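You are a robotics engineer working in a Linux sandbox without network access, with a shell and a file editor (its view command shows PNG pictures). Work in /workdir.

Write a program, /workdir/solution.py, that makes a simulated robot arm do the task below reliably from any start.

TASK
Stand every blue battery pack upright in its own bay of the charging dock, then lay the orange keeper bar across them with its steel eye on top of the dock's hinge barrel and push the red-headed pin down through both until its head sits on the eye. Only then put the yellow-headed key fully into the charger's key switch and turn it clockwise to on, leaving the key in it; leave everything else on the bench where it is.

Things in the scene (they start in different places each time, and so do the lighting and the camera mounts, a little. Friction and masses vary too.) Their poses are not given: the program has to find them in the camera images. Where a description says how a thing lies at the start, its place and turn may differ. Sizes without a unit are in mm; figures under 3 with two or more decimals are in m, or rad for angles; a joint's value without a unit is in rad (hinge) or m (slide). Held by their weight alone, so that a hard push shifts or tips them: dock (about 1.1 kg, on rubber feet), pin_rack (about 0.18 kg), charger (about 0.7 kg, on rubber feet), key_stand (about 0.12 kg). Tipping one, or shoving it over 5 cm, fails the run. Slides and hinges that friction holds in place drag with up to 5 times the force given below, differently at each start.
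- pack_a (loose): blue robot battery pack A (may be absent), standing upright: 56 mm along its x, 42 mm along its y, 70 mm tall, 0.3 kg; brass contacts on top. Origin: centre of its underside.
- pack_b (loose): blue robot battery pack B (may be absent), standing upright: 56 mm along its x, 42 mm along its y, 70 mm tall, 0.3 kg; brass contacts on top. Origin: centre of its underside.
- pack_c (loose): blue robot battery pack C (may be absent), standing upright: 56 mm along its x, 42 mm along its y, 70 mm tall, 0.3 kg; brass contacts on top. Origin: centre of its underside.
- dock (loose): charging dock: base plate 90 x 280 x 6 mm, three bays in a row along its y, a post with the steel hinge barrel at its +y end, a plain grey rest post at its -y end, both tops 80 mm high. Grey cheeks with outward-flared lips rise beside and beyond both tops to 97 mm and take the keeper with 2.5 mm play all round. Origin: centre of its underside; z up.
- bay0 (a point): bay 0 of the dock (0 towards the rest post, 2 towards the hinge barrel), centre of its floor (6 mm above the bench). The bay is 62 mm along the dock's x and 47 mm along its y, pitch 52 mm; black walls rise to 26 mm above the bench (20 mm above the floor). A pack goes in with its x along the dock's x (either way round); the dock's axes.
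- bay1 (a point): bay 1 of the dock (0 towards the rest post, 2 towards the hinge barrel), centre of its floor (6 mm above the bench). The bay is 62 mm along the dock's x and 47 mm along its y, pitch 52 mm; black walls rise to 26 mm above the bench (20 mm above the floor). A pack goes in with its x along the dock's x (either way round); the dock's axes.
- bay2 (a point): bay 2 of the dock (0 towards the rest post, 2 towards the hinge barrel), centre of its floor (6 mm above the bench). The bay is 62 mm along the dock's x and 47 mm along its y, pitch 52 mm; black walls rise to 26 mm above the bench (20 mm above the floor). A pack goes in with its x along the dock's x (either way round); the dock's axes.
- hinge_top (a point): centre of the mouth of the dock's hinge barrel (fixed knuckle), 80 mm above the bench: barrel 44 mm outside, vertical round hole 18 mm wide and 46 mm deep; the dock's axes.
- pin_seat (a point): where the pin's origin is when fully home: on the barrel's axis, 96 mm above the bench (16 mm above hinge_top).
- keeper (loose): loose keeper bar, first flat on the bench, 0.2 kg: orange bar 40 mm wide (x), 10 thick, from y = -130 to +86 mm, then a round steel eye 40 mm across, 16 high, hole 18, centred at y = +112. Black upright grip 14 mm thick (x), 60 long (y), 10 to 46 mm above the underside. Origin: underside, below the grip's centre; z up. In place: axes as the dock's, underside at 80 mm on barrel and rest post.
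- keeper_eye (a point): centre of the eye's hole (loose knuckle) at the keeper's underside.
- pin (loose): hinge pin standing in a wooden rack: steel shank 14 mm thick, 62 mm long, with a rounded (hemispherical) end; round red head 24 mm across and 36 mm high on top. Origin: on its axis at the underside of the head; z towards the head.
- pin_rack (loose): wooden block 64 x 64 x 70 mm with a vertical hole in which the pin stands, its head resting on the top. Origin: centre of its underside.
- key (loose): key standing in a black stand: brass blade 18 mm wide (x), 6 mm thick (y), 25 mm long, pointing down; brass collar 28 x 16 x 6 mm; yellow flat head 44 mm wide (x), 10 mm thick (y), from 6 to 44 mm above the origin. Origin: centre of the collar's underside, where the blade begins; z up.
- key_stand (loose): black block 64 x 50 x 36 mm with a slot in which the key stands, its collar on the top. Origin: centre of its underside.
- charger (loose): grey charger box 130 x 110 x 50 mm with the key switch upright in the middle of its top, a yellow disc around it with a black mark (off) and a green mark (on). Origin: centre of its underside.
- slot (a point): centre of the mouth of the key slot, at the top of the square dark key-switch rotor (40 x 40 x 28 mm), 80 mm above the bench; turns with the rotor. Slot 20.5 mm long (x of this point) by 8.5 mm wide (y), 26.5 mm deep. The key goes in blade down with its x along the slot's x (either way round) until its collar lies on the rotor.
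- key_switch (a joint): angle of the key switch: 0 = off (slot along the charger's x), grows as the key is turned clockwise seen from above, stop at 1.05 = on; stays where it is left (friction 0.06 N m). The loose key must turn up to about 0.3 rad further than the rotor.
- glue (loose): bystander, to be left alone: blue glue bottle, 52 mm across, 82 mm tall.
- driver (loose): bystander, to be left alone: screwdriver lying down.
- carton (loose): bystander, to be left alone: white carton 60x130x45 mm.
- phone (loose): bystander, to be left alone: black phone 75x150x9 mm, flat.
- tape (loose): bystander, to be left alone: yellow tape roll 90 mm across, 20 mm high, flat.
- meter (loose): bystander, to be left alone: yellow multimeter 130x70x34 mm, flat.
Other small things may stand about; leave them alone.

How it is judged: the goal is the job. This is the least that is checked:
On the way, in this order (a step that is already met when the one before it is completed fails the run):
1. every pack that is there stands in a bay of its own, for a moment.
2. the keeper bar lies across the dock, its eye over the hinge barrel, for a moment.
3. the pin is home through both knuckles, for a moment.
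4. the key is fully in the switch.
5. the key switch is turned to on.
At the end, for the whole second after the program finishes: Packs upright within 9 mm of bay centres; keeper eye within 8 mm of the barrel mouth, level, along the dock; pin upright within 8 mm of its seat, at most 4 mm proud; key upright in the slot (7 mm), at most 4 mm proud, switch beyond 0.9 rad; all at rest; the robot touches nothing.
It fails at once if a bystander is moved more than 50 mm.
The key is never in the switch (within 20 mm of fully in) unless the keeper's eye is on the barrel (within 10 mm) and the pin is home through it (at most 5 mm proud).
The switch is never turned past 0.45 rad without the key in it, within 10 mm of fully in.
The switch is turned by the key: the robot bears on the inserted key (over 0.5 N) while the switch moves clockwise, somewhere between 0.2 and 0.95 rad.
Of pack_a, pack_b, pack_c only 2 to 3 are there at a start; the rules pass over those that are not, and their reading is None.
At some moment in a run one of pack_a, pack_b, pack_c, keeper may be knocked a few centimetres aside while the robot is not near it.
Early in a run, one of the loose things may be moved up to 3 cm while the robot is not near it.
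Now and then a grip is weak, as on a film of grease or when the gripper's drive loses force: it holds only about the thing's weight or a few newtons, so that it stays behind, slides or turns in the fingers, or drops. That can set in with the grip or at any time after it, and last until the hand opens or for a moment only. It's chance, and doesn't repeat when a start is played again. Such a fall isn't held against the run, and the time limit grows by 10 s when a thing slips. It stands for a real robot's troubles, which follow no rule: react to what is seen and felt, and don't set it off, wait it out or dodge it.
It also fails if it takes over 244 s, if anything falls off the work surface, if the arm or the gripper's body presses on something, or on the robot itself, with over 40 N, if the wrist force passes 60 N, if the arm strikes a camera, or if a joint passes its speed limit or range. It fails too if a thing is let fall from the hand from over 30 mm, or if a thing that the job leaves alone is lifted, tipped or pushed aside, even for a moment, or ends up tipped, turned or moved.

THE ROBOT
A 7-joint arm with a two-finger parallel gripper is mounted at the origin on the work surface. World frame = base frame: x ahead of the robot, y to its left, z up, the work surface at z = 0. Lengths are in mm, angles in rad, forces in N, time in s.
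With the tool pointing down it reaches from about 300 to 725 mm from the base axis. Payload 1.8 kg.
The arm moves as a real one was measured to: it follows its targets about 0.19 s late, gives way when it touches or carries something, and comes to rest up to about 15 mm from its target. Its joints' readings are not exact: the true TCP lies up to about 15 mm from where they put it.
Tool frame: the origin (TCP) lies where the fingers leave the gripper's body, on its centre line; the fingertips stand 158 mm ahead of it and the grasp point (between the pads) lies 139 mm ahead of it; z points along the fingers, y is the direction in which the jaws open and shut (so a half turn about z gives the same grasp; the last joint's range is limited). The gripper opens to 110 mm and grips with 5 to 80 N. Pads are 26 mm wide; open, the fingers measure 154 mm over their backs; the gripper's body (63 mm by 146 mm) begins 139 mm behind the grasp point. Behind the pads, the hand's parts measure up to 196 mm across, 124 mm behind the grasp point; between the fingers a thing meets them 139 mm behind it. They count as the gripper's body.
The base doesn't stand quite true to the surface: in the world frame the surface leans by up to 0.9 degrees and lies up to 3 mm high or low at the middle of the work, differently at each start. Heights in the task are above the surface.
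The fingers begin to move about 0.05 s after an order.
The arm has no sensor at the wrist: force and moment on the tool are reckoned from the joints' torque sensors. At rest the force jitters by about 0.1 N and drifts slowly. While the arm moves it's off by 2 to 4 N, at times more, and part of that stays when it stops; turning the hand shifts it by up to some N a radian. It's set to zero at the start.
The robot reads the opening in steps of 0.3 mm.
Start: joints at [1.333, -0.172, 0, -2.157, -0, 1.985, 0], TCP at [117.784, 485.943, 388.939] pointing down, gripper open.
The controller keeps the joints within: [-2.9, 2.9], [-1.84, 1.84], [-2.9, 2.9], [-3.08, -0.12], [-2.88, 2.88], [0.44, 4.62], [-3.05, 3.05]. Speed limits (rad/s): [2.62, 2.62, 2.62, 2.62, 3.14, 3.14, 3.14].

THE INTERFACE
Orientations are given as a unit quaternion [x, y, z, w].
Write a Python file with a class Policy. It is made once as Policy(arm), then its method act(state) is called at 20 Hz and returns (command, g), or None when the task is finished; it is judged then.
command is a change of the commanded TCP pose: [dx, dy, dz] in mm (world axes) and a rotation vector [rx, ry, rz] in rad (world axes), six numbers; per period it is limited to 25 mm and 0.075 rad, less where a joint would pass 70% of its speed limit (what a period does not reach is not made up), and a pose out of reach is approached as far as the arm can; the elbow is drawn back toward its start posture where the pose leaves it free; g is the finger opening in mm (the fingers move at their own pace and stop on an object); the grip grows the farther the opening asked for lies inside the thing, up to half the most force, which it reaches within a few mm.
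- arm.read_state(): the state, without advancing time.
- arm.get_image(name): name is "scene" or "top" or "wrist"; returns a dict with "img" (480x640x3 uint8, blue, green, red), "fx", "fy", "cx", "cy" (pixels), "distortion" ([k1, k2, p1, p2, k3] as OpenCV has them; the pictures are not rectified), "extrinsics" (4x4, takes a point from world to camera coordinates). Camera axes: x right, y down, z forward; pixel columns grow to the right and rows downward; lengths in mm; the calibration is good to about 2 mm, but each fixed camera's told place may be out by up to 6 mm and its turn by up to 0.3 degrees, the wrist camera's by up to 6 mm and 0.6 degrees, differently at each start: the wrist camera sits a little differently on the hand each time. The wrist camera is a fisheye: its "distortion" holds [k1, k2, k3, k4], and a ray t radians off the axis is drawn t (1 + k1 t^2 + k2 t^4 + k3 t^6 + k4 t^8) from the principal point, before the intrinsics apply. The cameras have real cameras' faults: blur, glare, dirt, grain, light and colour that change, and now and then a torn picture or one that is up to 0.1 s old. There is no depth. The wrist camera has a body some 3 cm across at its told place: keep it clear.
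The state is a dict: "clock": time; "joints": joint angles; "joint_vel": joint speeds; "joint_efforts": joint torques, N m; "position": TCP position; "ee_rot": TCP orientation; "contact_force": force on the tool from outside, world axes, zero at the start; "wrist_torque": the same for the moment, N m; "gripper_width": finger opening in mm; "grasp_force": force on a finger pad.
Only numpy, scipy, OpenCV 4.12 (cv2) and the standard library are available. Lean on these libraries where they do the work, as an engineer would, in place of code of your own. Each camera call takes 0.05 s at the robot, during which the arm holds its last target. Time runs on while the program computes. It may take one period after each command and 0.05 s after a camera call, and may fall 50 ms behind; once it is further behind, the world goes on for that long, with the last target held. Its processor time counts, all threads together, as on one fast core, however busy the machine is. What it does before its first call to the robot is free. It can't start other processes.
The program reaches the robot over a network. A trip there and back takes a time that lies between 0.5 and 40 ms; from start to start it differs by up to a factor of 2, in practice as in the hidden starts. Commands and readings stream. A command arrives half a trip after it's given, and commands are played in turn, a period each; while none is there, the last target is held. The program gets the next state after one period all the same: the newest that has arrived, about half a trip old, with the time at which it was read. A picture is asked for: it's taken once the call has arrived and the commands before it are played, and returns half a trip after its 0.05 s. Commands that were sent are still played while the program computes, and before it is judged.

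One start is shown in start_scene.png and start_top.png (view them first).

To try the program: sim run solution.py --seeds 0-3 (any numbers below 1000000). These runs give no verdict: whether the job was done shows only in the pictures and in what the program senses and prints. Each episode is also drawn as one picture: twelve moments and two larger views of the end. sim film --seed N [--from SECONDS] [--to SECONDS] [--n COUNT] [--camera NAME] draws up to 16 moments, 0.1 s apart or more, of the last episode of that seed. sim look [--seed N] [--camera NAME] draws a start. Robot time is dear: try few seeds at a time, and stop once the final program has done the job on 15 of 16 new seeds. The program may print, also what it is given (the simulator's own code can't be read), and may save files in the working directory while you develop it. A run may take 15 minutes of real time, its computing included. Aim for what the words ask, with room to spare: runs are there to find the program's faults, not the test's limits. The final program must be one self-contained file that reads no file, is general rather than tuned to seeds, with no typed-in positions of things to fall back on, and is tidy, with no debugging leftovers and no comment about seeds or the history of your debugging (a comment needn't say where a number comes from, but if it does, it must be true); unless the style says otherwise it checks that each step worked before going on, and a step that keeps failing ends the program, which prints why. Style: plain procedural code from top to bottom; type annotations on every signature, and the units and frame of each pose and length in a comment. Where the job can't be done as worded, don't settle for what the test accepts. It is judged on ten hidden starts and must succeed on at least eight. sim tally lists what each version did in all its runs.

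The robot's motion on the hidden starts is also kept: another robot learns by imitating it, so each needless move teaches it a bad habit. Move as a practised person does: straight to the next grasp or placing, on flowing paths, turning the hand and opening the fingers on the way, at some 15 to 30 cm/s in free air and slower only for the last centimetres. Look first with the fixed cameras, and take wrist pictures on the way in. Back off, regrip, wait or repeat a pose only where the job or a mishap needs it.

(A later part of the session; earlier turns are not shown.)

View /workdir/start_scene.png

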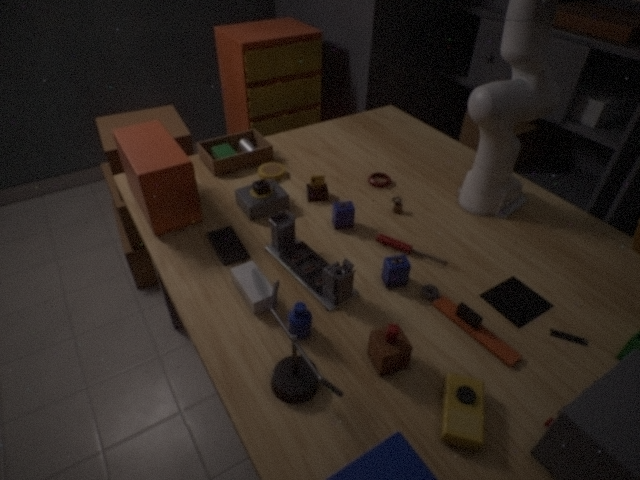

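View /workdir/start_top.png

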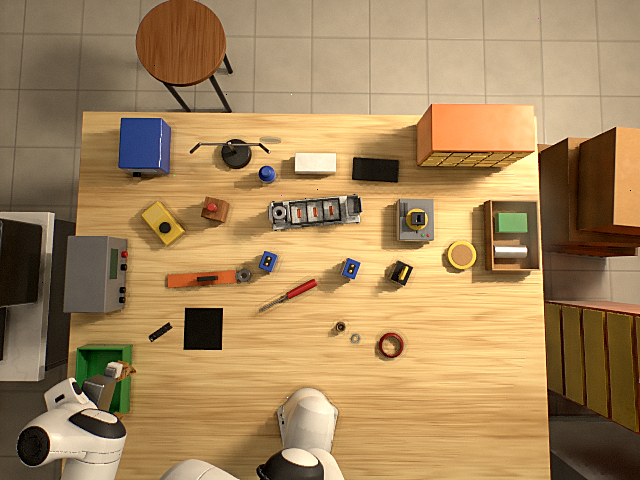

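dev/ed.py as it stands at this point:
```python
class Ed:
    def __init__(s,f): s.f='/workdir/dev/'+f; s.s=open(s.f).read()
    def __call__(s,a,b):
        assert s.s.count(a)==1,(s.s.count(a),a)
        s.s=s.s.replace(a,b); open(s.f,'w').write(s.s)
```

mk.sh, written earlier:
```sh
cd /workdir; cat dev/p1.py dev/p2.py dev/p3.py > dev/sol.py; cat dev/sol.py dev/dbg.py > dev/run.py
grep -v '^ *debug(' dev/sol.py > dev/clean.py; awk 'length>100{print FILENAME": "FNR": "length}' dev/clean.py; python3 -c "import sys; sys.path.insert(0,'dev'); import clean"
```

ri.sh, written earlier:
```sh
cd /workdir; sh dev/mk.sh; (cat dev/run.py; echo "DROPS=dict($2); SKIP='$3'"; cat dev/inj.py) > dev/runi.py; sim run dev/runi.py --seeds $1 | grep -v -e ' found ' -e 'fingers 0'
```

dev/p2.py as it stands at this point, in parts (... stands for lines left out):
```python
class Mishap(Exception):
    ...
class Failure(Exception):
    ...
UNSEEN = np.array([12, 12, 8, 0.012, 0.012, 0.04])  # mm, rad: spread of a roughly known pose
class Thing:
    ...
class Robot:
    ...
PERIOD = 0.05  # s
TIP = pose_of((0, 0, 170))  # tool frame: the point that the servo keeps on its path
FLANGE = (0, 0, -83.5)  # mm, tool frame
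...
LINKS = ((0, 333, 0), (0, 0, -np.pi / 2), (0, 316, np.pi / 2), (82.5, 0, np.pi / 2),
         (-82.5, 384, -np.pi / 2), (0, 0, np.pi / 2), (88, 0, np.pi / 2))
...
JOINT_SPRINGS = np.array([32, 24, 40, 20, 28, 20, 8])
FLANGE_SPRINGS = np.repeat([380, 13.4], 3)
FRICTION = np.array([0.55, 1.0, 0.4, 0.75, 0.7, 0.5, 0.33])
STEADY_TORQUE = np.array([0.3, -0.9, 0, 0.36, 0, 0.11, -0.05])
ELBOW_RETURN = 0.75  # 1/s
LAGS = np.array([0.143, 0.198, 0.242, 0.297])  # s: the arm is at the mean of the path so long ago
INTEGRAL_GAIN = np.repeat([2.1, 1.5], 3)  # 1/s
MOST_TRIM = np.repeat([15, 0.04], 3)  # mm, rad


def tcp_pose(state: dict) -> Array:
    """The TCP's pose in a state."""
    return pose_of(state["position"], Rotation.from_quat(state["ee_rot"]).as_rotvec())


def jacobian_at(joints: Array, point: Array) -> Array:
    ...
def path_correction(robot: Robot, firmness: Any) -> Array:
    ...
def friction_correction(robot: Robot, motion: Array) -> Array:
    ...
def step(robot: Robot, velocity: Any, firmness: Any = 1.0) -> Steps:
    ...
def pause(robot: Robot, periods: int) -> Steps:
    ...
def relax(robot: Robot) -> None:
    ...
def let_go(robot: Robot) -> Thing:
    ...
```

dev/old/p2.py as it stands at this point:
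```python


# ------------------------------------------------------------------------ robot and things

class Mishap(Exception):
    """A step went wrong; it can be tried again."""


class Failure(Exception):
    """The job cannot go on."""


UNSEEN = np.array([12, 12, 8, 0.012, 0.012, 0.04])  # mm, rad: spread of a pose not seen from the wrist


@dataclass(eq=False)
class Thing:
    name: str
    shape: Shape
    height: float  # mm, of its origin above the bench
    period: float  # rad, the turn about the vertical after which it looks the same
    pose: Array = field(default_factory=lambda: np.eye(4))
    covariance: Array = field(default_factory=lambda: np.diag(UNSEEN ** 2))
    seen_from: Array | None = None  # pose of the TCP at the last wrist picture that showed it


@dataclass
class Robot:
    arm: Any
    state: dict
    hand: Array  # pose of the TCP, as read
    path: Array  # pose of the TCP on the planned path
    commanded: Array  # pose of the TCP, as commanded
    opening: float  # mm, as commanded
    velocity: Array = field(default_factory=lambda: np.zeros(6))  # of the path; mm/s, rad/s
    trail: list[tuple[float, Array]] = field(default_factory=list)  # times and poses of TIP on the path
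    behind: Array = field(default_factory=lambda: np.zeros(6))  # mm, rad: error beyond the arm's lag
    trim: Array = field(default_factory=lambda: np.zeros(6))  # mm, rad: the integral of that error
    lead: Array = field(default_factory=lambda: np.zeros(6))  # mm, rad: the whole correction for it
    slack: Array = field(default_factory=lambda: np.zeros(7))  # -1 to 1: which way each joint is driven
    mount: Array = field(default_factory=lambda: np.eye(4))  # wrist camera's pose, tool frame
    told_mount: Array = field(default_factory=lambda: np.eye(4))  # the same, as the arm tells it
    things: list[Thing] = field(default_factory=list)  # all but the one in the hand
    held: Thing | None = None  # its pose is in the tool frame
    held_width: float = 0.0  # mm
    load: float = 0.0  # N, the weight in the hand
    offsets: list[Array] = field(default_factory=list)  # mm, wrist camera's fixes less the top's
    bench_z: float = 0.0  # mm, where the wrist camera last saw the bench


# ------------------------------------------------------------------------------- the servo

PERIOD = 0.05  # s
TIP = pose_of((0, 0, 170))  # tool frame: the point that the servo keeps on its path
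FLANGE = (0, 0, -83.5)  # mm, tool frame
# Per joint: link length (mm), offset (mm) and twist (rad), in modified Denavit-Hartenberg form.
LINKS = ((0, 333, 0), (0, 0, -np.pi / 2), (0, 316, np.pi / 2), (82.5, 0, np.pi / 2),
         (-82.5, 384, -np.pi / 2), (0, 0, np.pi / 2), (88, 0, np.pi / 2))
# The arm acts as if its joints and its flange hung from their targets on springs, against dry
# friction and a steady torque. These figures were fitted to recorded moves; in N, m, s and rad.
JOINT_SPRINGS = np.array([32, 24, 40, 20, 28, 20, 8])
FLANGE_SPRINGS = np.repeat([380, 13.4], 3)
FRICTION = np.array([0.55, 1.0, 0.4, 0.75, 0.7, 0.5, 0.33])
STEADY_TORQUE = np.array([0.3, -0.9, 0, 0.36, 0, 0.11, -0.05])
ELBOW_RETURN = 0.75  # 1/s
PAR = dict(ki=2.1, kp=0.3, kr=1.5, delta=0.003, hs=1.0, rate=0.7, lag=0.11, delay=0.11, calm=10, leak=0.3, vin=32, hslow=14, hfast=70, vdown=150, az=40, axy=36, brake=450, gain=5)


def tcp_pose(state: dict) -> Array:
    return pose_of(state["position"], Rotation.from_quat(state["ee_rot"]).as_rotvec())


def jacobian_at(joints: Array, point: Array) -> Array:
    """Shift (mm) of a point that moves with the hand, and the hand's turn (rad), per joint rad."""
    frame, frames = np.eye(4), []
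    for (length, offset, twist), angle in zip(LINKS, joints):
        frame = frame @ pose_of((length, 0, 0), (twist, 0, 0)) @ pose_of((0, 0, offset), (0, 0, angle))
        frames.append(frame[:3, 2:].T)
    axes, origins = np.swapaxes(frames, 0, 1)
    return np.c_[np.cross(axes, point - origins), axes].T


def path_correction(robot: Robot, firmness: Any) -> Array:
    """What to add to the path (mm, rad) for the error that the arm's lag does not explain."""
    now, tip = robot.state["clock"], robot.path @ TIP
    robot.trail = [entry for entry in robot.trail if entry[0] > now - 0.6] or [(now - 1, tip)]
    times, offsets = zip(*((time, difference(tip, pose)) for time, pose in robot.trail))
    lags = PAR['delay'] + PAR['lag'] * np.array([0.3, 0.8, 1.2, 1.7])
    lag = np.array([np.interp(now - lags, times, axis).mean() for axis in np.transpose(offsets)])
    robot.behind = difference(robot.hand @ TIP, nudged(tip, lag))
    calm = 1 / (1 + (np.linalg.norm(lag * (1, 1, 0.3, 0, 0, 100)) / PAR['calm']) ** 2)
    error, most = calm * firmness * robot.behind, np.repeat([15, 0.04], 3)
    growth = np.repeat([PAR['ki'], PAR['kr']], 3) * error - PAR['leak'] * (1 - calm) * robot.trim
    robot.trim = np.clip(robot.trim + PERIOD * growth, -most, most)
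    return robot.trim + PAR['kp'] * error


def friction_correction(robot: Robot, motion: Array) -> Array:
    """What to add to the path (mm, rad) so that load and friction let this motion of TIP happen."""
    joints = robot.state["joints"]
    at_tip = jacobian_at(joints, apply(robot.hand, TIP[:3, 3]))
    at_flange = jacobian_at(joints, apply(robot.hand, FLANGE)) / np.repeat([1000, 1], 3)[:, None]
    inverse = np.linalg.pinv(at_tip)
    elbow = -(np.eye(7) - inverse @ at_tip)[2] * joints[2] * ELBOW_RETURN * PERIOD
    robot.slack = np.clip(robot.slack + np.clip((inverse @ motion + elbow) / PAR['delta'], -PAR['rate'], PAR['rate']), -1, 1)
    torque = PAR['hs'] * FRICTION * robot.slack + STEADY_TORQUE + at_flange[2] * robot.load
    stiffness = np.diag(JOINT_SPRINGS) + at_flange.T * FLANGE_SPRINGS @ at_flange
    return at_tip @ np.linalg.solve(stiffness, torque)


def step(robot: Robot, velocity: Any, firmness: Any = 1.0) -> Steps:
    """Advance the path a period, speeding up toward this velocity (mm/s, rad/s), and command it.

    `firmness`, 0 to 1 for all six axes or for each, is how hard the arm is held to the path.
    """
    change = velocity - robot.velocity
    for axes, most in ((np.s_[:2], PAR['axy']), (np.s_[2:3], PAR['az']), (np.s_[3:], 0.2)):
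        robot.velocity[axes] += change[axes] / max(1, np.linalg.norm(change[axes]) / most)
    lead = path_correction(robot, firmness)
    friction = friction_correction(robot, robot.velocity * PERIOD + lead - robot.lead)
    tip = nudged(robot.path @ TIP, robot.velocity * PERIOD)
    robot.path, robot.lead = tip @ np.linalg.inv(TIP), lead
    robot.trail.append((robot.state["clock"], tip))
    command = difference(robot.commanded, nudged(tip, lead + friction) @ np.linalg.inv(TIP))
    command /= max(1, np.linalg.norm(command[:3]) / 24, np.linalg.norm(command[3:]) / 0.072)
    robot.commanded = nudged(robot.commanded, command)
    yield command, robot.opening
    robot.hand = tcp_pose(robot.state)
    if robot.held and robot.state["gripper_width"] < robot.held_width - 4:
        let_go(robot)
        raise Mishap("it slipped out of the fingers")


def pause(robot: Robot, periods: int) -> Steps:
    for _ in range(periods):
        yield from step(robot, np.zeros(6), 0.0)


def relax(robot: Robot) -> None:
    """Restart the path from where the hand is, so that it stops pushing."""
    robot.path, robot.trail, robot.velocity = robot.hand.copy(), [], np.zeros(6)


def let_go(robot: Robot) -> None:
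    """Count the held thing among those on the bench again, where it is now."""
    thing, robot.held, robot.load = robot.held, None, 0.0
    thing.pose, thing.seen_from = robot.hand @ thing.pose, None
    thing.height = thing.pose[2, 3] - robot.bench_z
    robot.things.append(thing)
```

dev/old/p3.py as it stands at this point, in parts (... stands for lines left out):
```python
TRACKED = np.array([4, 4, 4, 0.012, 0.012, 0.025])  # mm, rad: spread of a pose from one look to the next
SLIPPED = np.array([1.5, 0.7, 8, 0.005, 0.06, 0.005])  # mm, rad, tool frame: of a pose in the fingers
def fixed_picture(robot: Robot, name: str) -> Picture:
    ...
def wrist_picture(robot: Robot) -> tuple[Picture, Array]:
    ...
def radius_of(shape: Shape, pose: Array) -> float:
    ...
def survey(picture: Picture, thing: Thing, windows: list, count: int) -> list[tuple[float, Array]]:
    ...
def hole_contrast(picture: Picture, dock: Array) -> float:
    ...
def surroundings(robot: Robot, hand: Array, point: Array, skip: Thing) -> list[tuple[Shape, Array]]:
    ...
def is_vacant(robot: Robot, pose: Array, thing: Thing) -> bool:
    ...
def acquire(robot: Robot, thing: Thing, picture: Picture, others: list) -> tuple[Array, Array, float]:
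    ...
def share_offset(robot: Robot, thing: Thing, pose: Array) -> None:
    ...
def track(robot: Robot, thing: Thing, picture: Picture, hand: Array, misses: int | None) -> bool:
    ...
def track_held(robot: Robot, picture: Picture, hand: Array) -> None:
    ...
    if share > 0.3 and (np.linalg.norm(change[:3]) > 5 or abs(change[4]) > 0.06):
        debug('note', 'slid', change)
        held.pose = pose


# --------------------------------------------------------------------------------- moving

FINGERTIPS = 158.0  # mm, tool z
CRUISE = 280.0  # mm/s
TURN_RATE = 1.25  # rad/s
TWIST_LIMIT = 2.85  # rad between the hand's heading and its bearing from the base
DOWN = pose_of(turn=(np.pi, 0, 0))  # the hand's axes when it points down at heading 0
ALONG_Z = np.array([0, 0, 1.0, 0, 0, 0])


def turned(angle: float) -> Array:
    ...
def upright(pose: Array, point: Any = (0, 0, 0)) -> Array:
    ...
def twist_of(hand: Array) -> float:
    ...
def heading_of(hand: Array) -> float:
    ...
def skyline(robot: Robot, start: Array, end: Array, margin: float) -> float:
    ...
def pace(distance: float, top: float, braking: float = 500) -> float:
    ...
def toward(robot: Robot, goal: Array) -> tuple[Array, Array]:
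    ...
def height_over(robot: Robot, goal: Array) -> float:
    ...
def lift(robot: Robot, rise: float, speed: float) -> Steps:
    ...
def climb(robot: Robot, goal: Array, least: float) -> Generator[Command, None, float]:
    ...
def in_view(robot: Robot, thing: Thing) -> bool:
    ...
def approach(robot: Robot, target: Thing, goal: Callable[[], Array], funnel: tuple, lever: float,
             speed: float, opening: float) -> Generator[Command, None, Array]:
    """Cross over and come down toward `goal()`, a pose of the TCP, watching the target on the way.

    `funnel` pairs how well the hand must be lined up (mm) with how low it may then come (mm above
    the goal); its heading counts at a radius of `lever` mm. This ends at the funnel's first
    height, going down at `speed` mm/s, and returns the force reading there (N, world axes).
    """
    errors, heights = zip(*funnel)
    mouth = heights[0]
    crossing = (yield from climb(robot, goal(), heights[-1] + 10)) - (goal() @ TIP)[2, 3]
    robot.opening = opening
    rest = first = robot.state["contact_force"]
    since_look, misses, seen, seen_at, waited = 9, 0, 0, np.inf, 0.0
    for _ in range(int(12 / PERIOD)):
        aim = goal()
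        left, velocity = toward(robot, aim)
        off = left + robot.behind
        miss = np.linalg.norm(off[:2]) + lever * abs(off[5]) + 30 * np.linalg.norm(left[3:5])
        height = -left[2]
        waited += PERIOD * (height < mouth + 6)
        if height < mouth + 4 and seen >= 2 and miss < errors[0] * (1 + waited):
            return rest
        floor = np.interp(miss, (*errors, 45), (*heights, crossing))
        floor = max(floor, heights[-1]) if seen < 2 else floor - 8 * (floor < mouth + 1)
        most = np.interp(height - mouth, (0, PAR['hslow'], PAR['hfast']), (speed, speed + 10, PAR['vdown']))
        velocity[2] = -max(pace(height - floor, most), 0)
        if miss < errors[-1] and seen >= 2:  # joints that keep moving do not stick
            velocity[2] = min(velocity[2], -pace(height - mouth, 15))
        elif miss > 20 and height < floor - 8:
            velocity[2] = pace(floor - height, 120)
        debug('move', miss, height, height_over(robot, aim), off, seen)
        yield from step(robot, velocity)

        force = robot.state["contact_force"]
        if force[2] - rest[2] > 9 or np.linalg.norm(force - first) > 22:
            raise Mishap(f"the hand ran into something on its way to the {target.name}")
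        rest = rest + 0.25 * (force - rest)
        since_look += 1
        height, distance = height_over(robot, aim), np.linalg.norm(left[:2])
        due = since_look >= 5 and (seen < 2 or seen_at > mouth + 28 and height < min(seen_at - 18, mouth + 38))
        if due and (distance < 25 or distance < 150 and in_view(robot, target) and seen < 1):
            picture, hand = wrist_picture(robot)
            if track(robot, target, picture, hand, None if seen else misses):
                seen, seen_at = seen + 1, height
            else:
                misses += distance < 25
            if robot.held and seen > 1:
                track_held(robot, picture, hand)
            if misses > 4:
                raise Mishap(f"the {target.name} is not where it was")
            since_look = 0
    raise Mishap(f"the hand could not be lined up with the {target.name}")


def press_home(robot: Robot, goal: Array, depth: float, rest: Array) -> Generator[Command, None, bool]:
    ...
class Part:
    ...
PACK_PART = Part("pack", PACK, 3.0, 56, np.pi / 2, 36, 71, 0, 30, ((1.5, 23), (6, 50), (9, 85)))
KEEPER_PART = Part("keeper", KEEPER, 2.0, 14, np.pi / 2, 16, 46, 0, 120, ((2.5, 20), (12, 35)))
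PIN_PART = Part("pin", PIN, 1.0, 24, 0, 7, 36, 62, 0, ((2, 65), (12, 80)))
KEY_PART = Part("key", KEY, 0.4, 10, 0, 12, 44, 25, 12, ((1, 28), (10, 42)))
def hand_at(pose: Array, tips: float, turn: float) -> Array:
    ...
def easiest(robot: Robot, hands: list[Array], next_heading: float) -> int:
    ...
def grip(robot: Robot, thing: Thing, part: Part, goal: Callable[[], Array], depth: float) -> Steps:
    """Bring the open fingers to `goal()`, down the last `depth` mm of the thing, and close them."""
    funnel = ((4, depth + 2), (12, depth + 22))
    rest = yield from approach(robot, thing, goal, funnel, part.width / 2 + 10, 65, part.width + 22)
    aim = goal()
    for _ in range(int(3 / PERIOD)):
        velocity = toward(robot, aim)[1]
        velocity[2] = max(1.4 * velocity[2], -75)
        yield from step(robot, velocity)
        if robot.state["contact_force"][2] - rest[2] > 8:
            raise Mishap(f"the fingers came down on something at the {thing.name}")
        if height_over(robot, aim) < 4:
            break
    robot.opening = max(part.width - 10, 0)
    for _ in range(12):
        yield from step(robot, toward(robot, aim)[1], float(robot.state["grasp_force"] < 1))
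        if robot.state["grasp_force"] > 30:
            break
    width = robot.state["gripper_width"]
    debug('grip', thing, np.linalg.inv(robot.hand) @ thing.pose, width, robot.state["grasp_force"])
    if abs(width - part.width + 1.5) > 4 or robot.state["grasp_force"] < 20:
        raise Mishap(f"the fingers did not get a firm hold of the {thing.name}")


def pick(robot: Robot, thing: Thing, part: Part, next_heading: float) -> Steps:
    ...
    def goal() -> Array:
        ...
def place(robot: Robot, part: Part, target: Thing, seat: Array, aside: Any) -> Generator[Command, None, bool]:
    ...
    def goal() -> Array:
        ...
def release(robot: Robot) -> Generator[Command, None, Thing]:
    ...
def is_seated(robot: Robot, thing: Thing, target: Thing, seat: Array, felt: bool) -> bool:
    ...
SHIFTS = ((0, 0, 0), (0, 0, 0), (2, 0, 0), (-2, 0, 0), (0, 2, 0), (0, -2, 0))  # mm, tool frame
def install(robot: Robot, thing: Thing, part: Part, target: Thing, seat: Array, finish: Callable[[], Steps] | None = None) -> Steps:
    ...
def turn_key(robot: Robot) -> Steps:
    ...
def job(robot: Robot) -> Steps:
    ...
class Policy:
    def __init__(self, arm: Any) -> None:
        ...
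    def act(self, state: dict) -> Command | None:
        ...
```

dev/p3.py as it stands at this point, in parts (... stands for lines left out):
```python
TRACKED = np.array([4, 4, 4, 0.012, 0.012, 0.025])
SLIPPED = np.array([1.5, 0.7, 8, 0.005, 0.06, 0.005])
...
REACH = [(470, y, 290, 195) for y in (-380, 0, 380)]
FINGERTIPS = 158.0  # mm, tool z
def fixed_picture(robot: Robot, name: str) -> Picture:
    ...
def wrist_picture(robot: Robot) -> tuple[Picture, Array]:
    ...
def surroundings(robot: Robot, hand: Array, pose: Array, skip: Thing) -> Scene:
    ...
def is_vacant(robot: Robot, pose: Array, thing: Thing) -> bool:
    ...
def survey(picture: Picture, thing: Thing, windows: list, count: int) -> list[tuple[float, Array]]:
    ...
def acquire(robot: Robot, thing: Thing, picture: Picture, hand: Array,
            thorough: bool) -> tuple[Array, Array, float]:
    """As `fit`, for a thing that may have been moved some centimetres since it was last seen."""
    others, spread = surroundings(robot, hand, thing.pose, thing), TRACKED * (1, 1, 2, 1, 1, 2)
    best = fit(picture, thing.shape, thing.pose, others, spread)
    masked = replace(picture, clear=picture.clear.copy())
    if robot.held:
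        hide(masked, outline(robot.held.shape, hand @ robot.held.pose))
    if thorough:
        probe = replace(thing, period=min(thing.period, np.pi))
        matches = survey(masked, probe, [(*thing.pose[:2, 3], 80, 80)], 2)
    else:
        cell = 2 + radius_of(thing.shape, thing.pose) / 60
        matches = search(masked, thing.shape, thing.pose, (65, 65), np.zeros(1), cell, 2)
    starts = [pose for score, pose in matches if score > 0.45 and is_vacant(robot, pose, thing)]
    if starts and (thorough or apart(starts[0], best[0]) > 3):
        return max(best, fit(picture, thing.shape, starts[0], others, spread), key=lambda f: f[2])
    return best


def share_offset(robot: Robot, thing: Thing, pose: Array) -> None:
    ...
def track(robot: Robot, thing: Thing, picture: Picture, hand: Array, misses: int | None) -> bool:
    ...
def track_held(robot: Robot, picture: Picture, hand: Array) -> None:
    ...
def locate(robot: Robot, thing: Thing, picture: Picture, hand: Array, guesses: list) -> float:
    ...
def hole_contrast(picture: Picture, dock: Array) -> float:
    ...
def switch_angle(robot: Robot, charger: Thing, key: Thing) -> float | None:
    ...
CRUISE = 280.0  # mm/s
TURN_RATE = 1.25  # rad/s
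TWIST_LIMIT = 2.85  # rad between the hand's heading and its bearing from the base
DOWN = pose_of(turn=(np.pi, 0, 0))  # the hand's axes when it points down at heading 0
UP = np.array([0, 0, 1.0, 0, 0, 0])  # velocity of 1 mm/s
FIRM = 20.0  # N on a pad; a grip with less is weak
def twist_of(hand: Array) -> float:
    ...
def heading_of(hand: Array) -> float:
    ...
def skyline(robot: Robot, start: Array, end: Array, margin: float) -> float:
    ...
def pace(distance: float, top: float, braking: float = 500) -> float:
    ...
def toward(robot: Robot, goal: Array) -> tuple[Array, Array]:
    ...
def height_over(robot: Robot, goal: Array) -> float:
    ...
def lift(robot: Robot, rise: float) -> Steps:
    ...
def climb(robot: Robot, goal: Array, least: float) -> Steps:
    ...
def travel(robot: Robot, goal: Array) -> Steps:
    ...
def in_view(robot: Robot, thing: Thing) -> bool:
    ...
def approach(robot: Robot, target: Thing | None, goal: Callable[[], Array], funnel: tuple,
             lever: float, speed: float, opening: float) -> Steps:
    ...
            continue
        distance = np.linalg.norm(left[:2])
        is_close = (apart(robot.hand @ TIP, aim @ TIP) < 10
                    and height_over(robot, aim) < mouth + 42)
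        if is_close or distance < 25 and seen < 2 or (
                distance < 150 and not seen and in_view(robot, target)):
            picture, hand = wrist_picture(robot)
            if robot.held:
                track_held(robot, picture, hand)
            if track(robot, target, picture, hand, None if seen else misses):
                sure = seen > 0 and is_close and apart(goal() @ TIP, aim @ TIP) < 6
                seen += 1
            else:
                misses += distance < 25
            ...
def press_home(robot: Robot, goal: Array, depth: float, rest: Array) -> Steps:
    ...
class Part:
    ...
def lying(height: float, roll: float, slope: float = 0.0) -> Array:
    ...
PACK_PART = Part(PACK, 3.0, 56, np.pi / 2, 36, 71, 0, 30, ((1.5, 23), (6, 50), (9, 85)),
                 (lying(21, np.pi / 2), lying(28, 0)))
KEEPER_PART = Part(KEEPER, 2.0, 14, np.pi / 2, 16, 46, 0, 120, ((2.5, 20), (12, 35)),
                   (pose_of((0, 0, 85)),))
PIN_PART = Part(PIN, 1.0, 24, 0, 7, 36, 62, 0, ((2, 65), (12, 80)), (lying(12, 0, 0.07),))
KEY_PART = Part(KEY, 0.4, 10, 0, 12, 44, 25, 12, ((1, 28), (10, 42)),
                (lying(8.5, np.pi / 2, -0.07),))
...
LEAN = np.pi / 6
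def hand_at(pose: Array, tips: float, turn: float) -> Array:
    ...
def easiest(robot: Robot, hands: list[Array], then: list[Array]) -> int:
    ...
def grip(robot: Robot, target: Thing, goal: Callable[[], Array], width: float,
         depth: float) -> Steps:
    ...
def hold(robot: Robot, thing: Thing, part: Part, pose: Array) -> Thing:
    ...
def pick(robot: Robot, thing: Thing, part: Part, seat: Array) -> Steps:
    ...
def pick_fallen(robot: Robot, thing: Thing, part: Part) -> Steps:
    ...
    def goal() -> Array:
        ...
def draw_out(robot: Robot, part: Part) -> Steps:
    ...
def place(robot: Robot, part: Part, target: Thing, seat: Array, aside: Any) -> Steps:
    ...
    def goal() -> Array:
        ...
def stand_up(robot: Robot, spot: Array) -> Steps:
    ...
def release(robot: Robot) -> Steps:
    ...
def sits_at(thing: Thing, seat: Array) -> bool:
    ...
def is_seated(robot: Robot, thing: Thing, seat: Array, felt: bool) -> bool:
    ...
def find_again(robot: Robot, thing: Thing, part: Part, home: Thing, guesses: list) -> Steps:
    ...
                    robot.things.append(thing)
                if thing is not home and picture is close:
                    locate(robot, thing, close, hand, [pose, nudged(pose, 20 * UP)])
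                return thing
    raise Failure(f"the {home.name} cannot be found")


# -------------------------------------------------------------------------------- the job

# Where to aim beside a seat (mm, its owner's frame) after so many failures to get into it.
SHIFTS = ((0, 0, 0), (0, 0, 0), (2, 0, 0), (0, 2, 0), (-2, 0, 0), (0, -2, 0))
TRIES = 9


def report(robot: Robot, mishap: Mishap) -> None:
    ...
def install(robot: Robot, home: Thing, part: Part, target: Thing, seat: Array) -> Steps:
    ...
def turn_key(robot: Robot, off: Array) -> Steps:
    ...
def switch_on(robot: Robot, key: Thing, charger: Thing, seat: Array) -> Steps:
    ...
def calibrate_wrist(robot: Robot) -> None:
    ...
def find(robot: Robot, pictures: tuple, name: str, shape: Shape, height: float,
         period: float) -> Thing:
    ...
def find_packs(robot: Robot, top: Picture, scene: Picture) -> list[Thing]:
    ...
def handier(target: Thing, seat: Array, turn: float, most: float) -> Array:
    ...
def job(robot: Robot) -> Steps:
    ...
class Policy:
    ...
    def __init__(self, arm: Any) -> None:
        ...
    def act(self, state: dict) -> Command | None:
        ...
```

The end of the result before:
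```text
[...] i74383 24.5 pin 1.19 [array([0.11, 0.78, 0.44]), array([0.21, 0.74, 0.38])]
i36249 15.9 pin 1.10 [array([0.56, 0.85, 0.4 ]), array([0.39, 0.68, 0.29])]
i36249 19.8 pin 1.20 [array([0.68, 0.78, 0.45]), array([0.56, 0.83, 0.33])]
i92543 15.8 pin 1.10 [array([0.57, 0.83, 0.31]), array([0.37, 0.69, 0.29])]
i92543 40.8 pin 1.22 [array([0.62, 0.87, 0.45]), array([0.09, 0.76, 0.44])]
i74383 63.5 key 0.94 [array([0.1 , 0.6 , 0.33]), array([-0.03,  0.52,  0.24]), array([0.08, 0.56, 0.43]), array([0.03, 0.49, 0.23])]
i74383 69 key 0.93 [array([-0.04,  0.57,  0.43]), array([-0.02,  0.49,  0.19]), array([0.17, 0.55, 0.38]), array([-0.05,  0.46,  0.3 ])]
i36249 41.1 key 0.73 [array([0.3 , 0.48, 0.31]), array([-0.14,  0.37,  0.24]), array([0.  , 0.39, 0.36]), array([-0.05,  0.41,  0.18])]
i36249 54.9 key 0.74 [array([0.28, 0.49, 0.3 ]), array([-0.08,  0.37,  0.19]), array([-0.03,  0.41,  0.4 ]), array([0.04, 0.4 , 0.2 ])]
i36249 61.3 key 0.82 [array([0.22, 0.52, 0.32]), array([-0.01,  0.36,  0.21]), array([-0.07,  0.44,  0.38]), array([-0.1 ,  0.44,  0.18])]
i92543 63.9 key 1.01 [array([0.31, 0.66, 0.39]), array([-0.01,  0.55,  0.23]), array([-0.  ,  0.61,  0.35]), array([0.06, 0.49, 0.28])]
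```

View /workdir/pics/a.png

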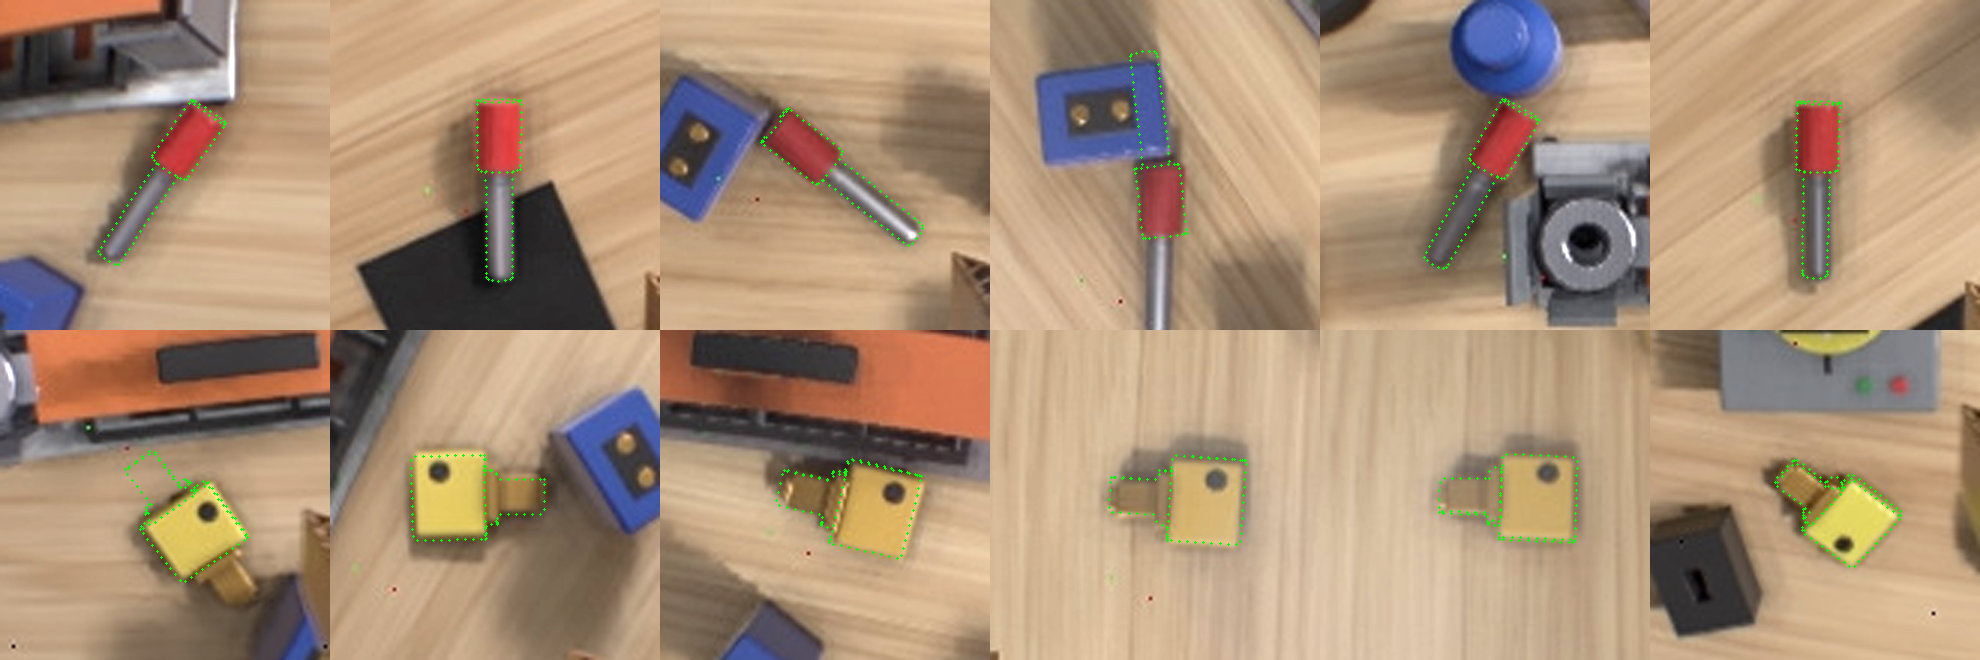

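```bash
cd /workdir && export OMP_NUM_THREADS=1 OPENBLAS_NUM_THREADS=1 && python3 - <<'E'
import sys; sys.path.insert(0,'dev'); from ed import Ed
r=Ed('p1.py')
a=r.s.index("def shows_colour"); b=r.s.index("def search")
r(r.s[a:b],'''def colour_match(picture: Picture, shape: Shape, pose: Array, solid: int = 0) -> float:
    """How well, up to 1, the picture has the colour of a solid of the shape at this pose."""
    grid = np.mgrid[-1:2, -1:2, -1:2].reshape(3, -1).T * 0.6
    pixels = project(picture, apply(pose, shape.centre[solid] + grid * shape.half[solid]))[None]
    seen = sample(picture.clear, pixels)[0] @ sample(picture.image, pixels)[0]
    return float(unit(seen) @ unit(OPPONENT @ shape.colour[solid]))


''')
r=Ed('p3.py')
r("            share = (share - 0.12 * any(tilt)) * shows_colour(picture, thing.shape, pose)","            share = (share - 0.12 * any(tilt)) * (colour_match(picture, thing.shape, pose) > 0.8)")
r("shows_colour(picture, part.shape, pose)\n","colour_match(picture, part.shape, pose) > 0.8\n")
r=Ed('t14.py')
r("out.append((tl,full,sh,p))","out.append((colour_match(pic,part.shape,p,-1),tl,colour_match(pic,part.shape,p),p))")
r("precision=2","precision=3")
E
sh dev/mk.sh; python3 dev/t14.py
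```

```text
i74383 15.1 pin 1.21 [array([0.99 , 0.564, 0.997]), array([0.947, 0.196, 0.997])]
i74383 24.5 pin 1.19 [array([0.858, 0.106, 0.997]), array([0.992, 0.213, 0.997])]
i36249 15.9 pin 1.10 [array([0.988, 0.559, 0.987]), array([0.983, 0.393, 0.987])]
i36249 19.8 pin 1.20 [array([0.781, 0.683, 0.972]), array([0.994, 0.563, 0.974])]
i92543 15.8 pin 1.10 [array([0.988, 0.566, 0.996]), array([0.872, 0.367, 0.996])]
i92543 40.8 pin 1.22 [array([0.988, 0.616, 0.995]), array([0.847, 0.089, 0.996])]
i74383 63.5 key 0.94 [array([0.92 , 0.102, 0.981]), array([ 0.921, -0.032,  0.981]), array([0.998, 0.078, 0.982]), array([0.92 , 0.026, 0.981])]
i74383 69 key 0.93 [array([ 0.925, -0.038,  0.977]), array([ 0.927, -0.024,  0.977]), array([0.993, 0.167, 0.977]), array([ 0.911, -0.048,  0.977])]
i36249 41.1 key 0.73 [array([0.98 , 0.302, 0.964]), array([ 0.921, -0.139,  0.962]), array([0.916, 0.001, 0.962]), array([ 0.9  , -0.05 ,  0.961])]
i36249 54.9 key 0.74 [array([0.954, 0.285, 0.928]), array([ 0.879, -0.082,  0.929]), array([ 0.865, -0.027,  0.927]), array([0.87 , 0.042, 0.928])]
i36249 61.3 key 0.82 [array([0.936, 0.221, 0.935]), array([ 0.896, -0.012,  0.934]), array([ 0.901, -0.067,  0.935]), array([ 0.884, -0.095,  0.936])]
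i92543 63.9 key 1.01 [array([0.995, 0.306, 0.984]), array([ 0.921, -0.015,  0.986]), array([ 0.931, -0.001,  0.985]), array([0.957, 0.058, 0.987])]
```

```bash
cd /workdir && python3 - <<'E'
import sys; sys.path.insert(0,'dev'); from ed import Ed
r=Ed('p2.py')
r("MOST_TRIM = np.repeat([15, 0.04], 3)  # mm, rad\n","MOST_TRIM = np.repeat([30, 0.1], 3)  # mm, rad\nMOST_JOINT_SPEED = np.repeat([1.3, 1.7], (4, 3))  # rad/s, short of where commands get clipped\n")
r('''def friction_correction(robot: Robot, motion: Array) -> Array:
    """What to add to the path (mm, rad) so that load and friction let this motion of TIP happen."""
    joints = robot.state["joints"]
    at_tip = jacobian_at(joints, apply(robot.hand, TIP[:3, 3]))
''','''def friction_correction(robot: Robot, at_tip: Array, motion: Array) -> Array:
    """What to add to the path (mm, rad) so that load and friction let this motion of TIP happen.

    `at_tip` is the Jacobian at TIP.
    """
    joints = robot.state["joints"]
''')
r('''    change = velocity - robot.velocity
''','''    at_tip = jacobian_at(robot.state["joints"], apply(robot.hand, TIP[:3, 3]))
    haste = np.abs(np.linalg.pinv(at_tip) @ velocity / MOST_JOINT_SPEED).max()
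    change = velocity / max(haste, 1) - robot.velocity
''')
r("friction_correction(robot, robot.velocity","friction_correction(robot, at_tip, robot.velocity")
r=Ed('p3.py')
r("FINGERTIPS = 158.0  # mm, tool z\n","FINGERTIPS = 158.0  # mm, tool z\nSMALL = (PIN, KEY)  # shapes with few edges and little to tell their distance by\n")
r('''    if share < (0.4 if is_new and thing.shape is not DOCK else 0.25):
''','''    least = 0.12 if thing.shape in SMALL else 0.25
    if share < (0.4 if is_new and thing.shape is not DOCK else least):
''')
r('''    is_large = held.shape in (PACK, KEEPER)
    if not is_large and not is_leaning(held):
        return  # seen end on between the fingers, it shows too few edges
''','')
r("    if is_large and (share < 0.5 or (np.abs(difference(held.pose, pose)) > noticeable).any()):","    if share < 0.5 or (np.abs(difference(held.pose, pose)) > noticeable).any():")
r("            if robot.held:\n                track_held","            if robot.held and robot.held.shape not in SMALL:\n                track_held")
r("(0.5 if thing.shape in (PACK, KEEPER) else 0.3)","(0.25 if thing.shape in SMALL else 0.5)")
r('''def is_leaning(held: Thing) -> bool:
    """Whether the hand has to lean far over to keep this held thing upright."""
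    return bool(held.pose[2, 2] > -0.8)


''','')
r('''        if height_over(robot, aim) < 4:
            break
        if robot.state["contact_force"][2] - rest[2] > 8:
            relax(robot)
            raise Mishap("the fingers came down on something")
''','''        height, push = height_over(robot, aim), robot.state["contact_force"][2] - rest[2]
        if push > 7 and height > reserve + 6:
            relax(robot)
            raise Mishap("the fingers came down on something")
        if push > 7 or height < 4 - reserve:
            break
    if reserve:
        relax(robot)
        aim = robot.path
''')
r('''         spare: float = 22) -> Steps:''','''         spare: float = 22, reserve: float = 0) -> Steps:''')
r('''    On the way they stand `spare` mm wider than that.
''','''    On the way they stand `spare` mm wider than that. With a `reserve`, they feel for the bench,
    up to that many mm above or below the goal.
''')
r('''    aim = goal()
    for _ in range(int(3 / PERIOD)):
        velocity = toward(robot, aim)[1]
        velocity[2] = max(1.4 * velocity[2], -75)
''','''    aim = goal()
    for _ in range(int(3 / PERIOD)):
        velocity = toward(robot, aim)[1]
        velocity[2] = -35 if reserve else max(1.4 * velocity[2], -75)
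''')
r("        if push > 7 or height < 4 - reserve:","        if push > 7 - reserve / 4 or height < 4 - 1.4 * reserve:")
r("        if push > 7 and height > reserve + 6:","        if push > 7 and height > max(reserve, 6):")
r("        if push > 7 - reserve / 4 or height < 4 - 1.4 * reserve:","        if (height < -reserve or push > 4 and height < reserve) if reserve else height < 4:")
r('''        for down in (min(2 * thick, 36), min(1.5 * thick, 14)):  # mm, from its top to the pads' end
''','''        for down in (2 * thick,) if part.shape in SMALL else (36, 14):  # mm below its top
''')
r('''    yield from grip(robot, thing, lambda: thing.pose @ hand, width, depth, 14)
''','''    reserve = 12 * (part.shape in SMALL)
    yield from grip(robot, thing, lambda: thing.pose @ hand, width, depth + reserve / 2, 14, reserve)
    if reserve:  # it lies on what the fingers have come down on
        tips = apply(robot.hand, [(x, 0, FINGERTIPS) for x in (-PAD_HALF, PAD_HALF)])
        thing.pose[2, 3] += tips[:, 2].min() - outline(part.shape, thing.pose)[:, 2].min()
''')
a=r.s.index("def stray"); b=r.s.index("# -------------------------------------------------------------------------------- the job")
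r(r.s[a:b],'''def right_way_round(picture: Picture, shape: Shape, pose: Array) -> Array:
    """The pose of a fallen pin or key, turned about its head to where its shank or blade shows."""
    head = pose_of(shape.centre[0])
    poses = [nudged(pose @ head, (0, 0, 0, 0, 0, turn)) @ np.linalg.inv(head)
             for turn in np.arange(0, 2 * np.pi, np.pi if shape is PIN else np.pi / 2)]
    return max(poses, key=lambda pose: colour_match(picture, shape, pose, -1))


def stray(robot: Robot, picture: Picture, windows: list, part: Part, home: Thing) -> Thing | None:
    """What in the windows looks most like a lost part, standing as at `home` or fallen over."""
    probes = [replace(home, pose=upright(home.pose))]
    probes += [Thing(home.name, part.shape, 2 * np.pi, nudged(pose, robot.bench_z * UP))
               for pose in part.fallen]
    known = [(thing.shape, thing.pose) for thing in robot.things if thing is not home]
    eye, hue = picture.camera[:3, 3], unit(OPPONENT @ part.shape.colour[0])
    best, least = None, 0.7
    for probe in probes:
        for score, pose in survey(picture, probe, windows, 6):
            sight = unit(apply(pose, part.shape.centre[:1]) - eye)
            (distance,), (colour,) = cast_all(known, eye, sight)
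            if colour_match(picture, part.shape, pose) < 0.8 or unit(OPPONENT @ colour) @ hue > 0.97:
                continue
            if probe.shape is not part.shape:
                score -= 0.6  # a holder looks much the same without its part
            else:  # what has been there from the start is something else, like the screwdriver
                before = search(robot.background, part.shape, pose, (15, 15), np.zeros(1), 3)
                score -= sum(3 * max(likeness - 0.35, 0) for likeness, _ in before)
            if probe.shape in SMALL:
                pose = right_way_round(picture, part.shape, pose)
                score += 3 * sum(colour_match(picture, part.shape, pose, i) - 0.93 for i in (0, -1))
                if np.isfinite(distance):  # it lies on a known thing
                    rise = eye[2] + distance * sight[0, 2] - robot.bench_z
                    pose = pose_of(sight[0] * rise / sight[0, 2]) @ pose
            debug('note' if score > 0.6 else 'x', 'match', probes.index(probe), score, pose[:3, 3])
            if score > least:
                best, least = replace(probe, pose=pose, period=home.period), score
    return best


def find_again(robot: Robot, thing: Thing, part: Part, home: Thing, guesses: list) -> Steps:
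    """Look for a part that is not in the hand: at the guessed poses, then around, then all over.

    `home` is the part as it was found at first, with its holder. Returns what to pick next.
    """
    guesses = [pose for pose in guesses if apart(pose, thing.pose) < 25]
    x, y = thing.pose[:2, 3]
    if thing.shape is part.shape:
        robot.things.remove(thing)
    # First from where the hand is; then each view has the fingers hide another piece of the bench.
    for back in (None, 30, 110, 0, 70):
        if back is not None:
            above = pose_of((x, y, robot.bench_z), (0, 0, heading_of(robot.path)))
            yield from travel(robot, hand_at(above @ pose_of((-back, 0, 0)), 170, 0))
            robot.opening = 110
        yield from pause(robot, 5)
        picture, hand = wrist_picture(robot)
        found = replace(thing, shape=part.shape)
        if not (guesses and locate(robot, found, picture, hand, guesses)):
            if back is None:
                continue
            found = stray(robot, picture, [(x, y, 190, 190)], part, home)
            if found is None:
                hint = stray(robot, fixed_picture(robot, "top"), REACH, part, home)
                x, y = hint.pose[:2, 3] if hint else (x, y)
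                continue
            if found.shape is not part.shape:
                home.pose = found.pose
                return home
            is_large, sight = part.shape not in SMALL, (picture.camera - found.pose)[:3, 3]
            raised = [pose_of(sight * 22 / sight[2]) @ found.pose] * is_large
            if not locate(robot, found, picture, hand, [found.pose, *raised], is_large):
                x, y = found.pose[:2, 3]
                continue
        if home.shape is not part.shape and sits_at(found, home.pose):
            return home
        robot.things.append(found)
        return found
    raise Failure(f"the {home.name} is nowhere to be seen in a pose in which it can be picked up")


''')
r('''            is_flat = thing.pose[2, 2] > -0.25
            if is_flat or part is PACK_PART and is_leaning(thing):  # no room for that in the bays
''','''            is_leaning, is_flat = thing.pose[2, 2] > np.array([-0.8, -0.25])
            if is_flat or is_leaning and part is PACK_PART:  # no room to lean in the bays
''')
r('''            if part is KEY_PART and felt and not is_leaning(thing):
                return thing
''','''            felt = felt and not is_leaning  # its pose in a leaning hand is too rough to go by
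            if part is KEY_PART and felt:
                return thing
''')
E
echo "TRIES=6" >> dev/inj.py; sh dev/ri.sh 8,10 pin=70,key=60 pack
```

```text
dev/clean.py: 1240: 101
dev/clean.py: 1328: 101
seed 8: ran (65.39 s, 2.07 s of it while the program computed)
  peaks (forces smoothed over 0.04 s; joint_speed as a share of its limit): {'wrist_N': 12.13, 'joint_speed': 0.65}
  printed:
    4.2 grip keeper [  1.2   0.7 170.4] 12.0 40
    7.9 placed ('keeper', array([  0.9,   0. , 170.4])) True 0.88
    8.1 note locate keeper 0.79 [ 0.2 -0.1 -2.3 -0.2 -0.3  0. ]
    12.0 grip pin [  0.4   0.5 161.7] 20.9 40
    13.4 INJECT drop pin
    13.9 s: the pin slipped out of the fingers.
    15.3 note match 1 1.64 [ 519.8 -243.9   16.1]
    15.3 note match 1 1.13 [ 537.9 -274.4   16.2]
    15.3 note locate pin 0.56 [-0.1 -0.6 -1.5  0.   0.   0. ]
    15.3 note merits [-10.9  -9.5  -9.8]
    18.0 s: the fingers came down on something.
    19.5 note match 1 1.59 [ 519.4 -244.8   16.1]
    19.5 note match 1 1.54 [ 518.4 -243.2   16. ]
    19.5 note match 1 0.77 [379.5 -67.6  16.1]
    19.5 note locate pin 0.5 [-0.   0.1 -0.8  0.2  0.1 -0.1]
    19.5 note merits [-10.7  -9.3  -9.6]
    21.6 s: the fingers came down on something.
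    23.1 note match 1 1.61 [ 519.3 -244.7   16. ]
    23.1 note match 1 1.55 [ 518.3 -243.1   16.1]
    23.1 note locate pin 0.51 [-0.   0.2 -1.4  0.2  0.1  0. ]
    23.1 note merits [-10.6  -9.2  -9.5]
    25.1 s: the fingers came down on something.
    26.6 note match 1 1.61 [ 519.4 -244.7   16. ]
    26.6 note match 1 1.56 [ 518.4 -243.2   15.8]
    26.6 note match 1 0.77 [379.8 -67.7  16.2]
    26.6 note locate pin 0.52 [-0.   0.2 -1.2  0.2  0.1 -0. ]
    26.6 note merits [-10.7  -9.3  -9.6]
    28.6 s: the fingers came down on something.
    30.2 note match 1 1.6 [ 519.5 -244.7   16. ]
    30.2 note match 1 1.54 [ 518.5 -243.2   15.9]
    30.2 note match 1 0.74 [379.4 -67.2  16.1]
    30.2 note locate pin 0.51 [-0.   0.2 -1.3  0.2  0.1  0. ]
    30.2 note merits [-10.7  -9.3  -9.6]
    32.2 s: the fingers came down on something.
    FAILED the pin could not be put in its place; at the last try the fingers came down on something
    36.7 grip key [ -0.5  -0.4 167.2] 7.9 40
    37.9 INJECT drop key
    38.4 s: the key slipped out of the fingers.
    39.8 note match 1 1.42 [582.3 207.2  13. ]
    39.8 note match 1 1.29 [582.5 206.2  13.4]
    39.8 note match 1 1.17 [585.9 207.4  12.8]
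    39.8 note match 2 0.98 [585.3 193.8  26.3]
    39.8 note match 2 0.85 [589.9 189.4  26.4]
    39.8 note match 2 0.88 [595.8 202.1  26.2]
    39.8 note locate key 0.54 [ 0.6 -1.   3.6  0.1  0.1 -0.4]
    39.8 note merits [1.  0.7 0.4]
    44.7 grip key [-22.9   1.5 178.2] 34.0 1
    44.7 s: the fingers closed to 34 mm instead of 44.
    47.1 note match 1 1.27 [591.1 213.1  13.1]
    47.1 note match 1 1.21 [592.2 212.1  12.7]
    47.1 note match 1 1.19 [597.3 213.5  13. ]
    47.1 note match 1 1.0 [590.7 216.1  12.7]
    47.1 note match 2 1.07 [587.7 199.4  26.2]
    47.1 note match 2 0.75 [591.2 185.8  26.2]
    47.1 note match 2 0.83 [591.  200.3  26.2]
    47.1 note locate key 0.48 [-0.2 -0.7 -1.1  0.  -0.  -0.2]
    47.1 note merits [ 0.3 -4.2 -4.5]
    50.7 grip key [-22.4   1.2 180.9] 38.9 41
    56.5 placed ('key', array([-22.3,  -0. , 181.1])) False 4.95
    56.7 note locate key 0.36 [ -0.6  -6.2 -13.8  -0.3   0.5   0.1]
    56.8 s: the key is not properly in its place.
    57.0 note locate key 0.38 [-2.  -5.8 -8.8  0.7  0.4  0.3]
    60.7 grip charger [ -0.6  -4.3 166.5] 8.2 46
    62.9 note turned 1.34 [16.3 18.1 19.2 18.3 18.  20.8 21.3 22.  23.2 21.1 18.9 21.9]
    63.1 note rotor 1.04 0.39
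    64.0 s: done.
    /workdir/data/run_74383.pkl
seed 10: ran (72.65 s, 0.99 s of it while the program computed)
  peaks (forces smoothed over 0.04 s; joint_speed as a share of its limit): {'wrist_N': 10.37, 'joint_speed': 0.66}
  printed:
    3.8 grip keeper [  1.3   0.4 170.7] 12.0 40
    5.7 note slid [-0.   0.1  4.8 -0.   5.   0.4] 0.71
    8.7 placed ('keeper', array([  1. ,   0.1, 175.5])) True -0.8
    8.9 note locate keeper 0.66 [-0.9 -2.7  3.6 -2.3  0.4  0.5]
    12.0 grip pin [ -0.3  -0.1 162.9] 20.9 40
    13.4 INJECT drop pin
    14.0 s: the pin slipped out of the fingers.
    14.2 note locate pin 0.0 [ -1.1   9.2 102.3  -0.1  -0.4  -2.4]
    15.1 note locate pin 0.0 [ -1.1   9.2 102.3  -0.1  -0.4  -2.4]
    15.1 note match 1 1.14 [624.4 129.8  23.1]
    15.1 note match 1 1.27 [634.8 133.1  23.2]
    15.1 note match 1 0.91 [630.1  65.2 107.1]
    15.1 note match 1 0.83 [670.  63. 107.]
    15.1 note match 1 0.72 [662.7  18.1 107.6]
    15.1 note locate pin 0.41 [-1.4 -7.2 -4.   0.  -0.   0.1]
    15.1 note merits [1.  0.7 0.4]
    16.8 s: the hand ran into something.
    18.6 note match 1 1.65 [502.3 262.4  22.2]
    18.6 note match 1 1.52 [504.2 261.9  22.2]
    18.6 note match 1 0.75 [668.4  68.2 107. ]
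    18.6 note match 1 0.75 [626.6  71.7 107.1]
    18.6 note locate pin 0.43 [-3.2  1.6 -7.4  0.  -0.  -0.1]
    18.6 note merits [-99.  -99.3   0.4]
    22.1 grip pin [ 17.2  -0.6 151.5] 20.9 43
    25.7 note locate pin 0.34 [-1.  -1.2 -5.9 -0.1  0.1  1.4]
    25.7 note merits [1.  0.7 0.4]
    30.8 grip pin [-15.4   2.2 170. ] 20.9 42
    36.6 placed ('pin', array([-18.1,  -0. , 166.4])) True -4.26
    36.8 note locate pin 0.59 [ 0.2  0.5  1.  -0.2 -0.1  0. ]
    42.1 grip key [  3.4   0.1 166.8] 8.2 40
    43.3 INJECT drop key
    43.8 s: the key slipped out of the fingers.
    44.0 note locate key 0.0 [-12.4   4.5  51.7  -0.    0.2   0.4]
    45.0 note locate key 0.0 [-12.4   4.5  51.7  -0.    0.2   0.4]
    45.0 note match 1 1.35 [ 497.8 -384.    16.9]
    45.0 note match 1 1.12 [ 496.6 -386.4   16.9]
    45.0 note match 1 1.11 [ 492.8 -385.8   17. ]
    45.0 note locate key 0.49 [ 0.6  0.1  1.6  0.   0.1 -0. ]
    45.0 note merits [-99.    0.7   0.4]
    48.6 grip key [-25.9   0.9 147.5] 41.6 32
    54.4 note locate key 0.49 [-0.2  1.3  2.2 -0.3 -0.1  0.3]
    54.4 note merits [1.  0.7 0.4]
    58.0 grip key [-24.4   2.3 178. ] 39.7 41
    63.7 placed ('key', array([-22.3,  -0. , 180.2])) True 4.29
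    63.9 note locate key 0.24 [ -0.   -6.4 -15.7  -0.2   0.7   0.3]
    64.0 s: the key is not properly in its place.
    64.2 note locate key 0.27 [ -0.9  -4.1 -12.2   0.3   0.5   0.2]
    68.3 grip charger [ -0.4  -4.2 167.3] 8.2 41
    70.1 note turned 1.26 [  2.   21.1  14.5   3.6   0.9  -1.8  -4.   -5.7  -7.  -17.1 -13.6  -0.4]
    70.3 note rotor 1.03 0.41
    71.2 s: done.
    /workdir/data/run_92543.pkl
seed 8 drawn, picture: /workdir/pics/film_38_8.png
seed 10 drawn, picture: /workdir/pics/film_38_10.png
2 run
```

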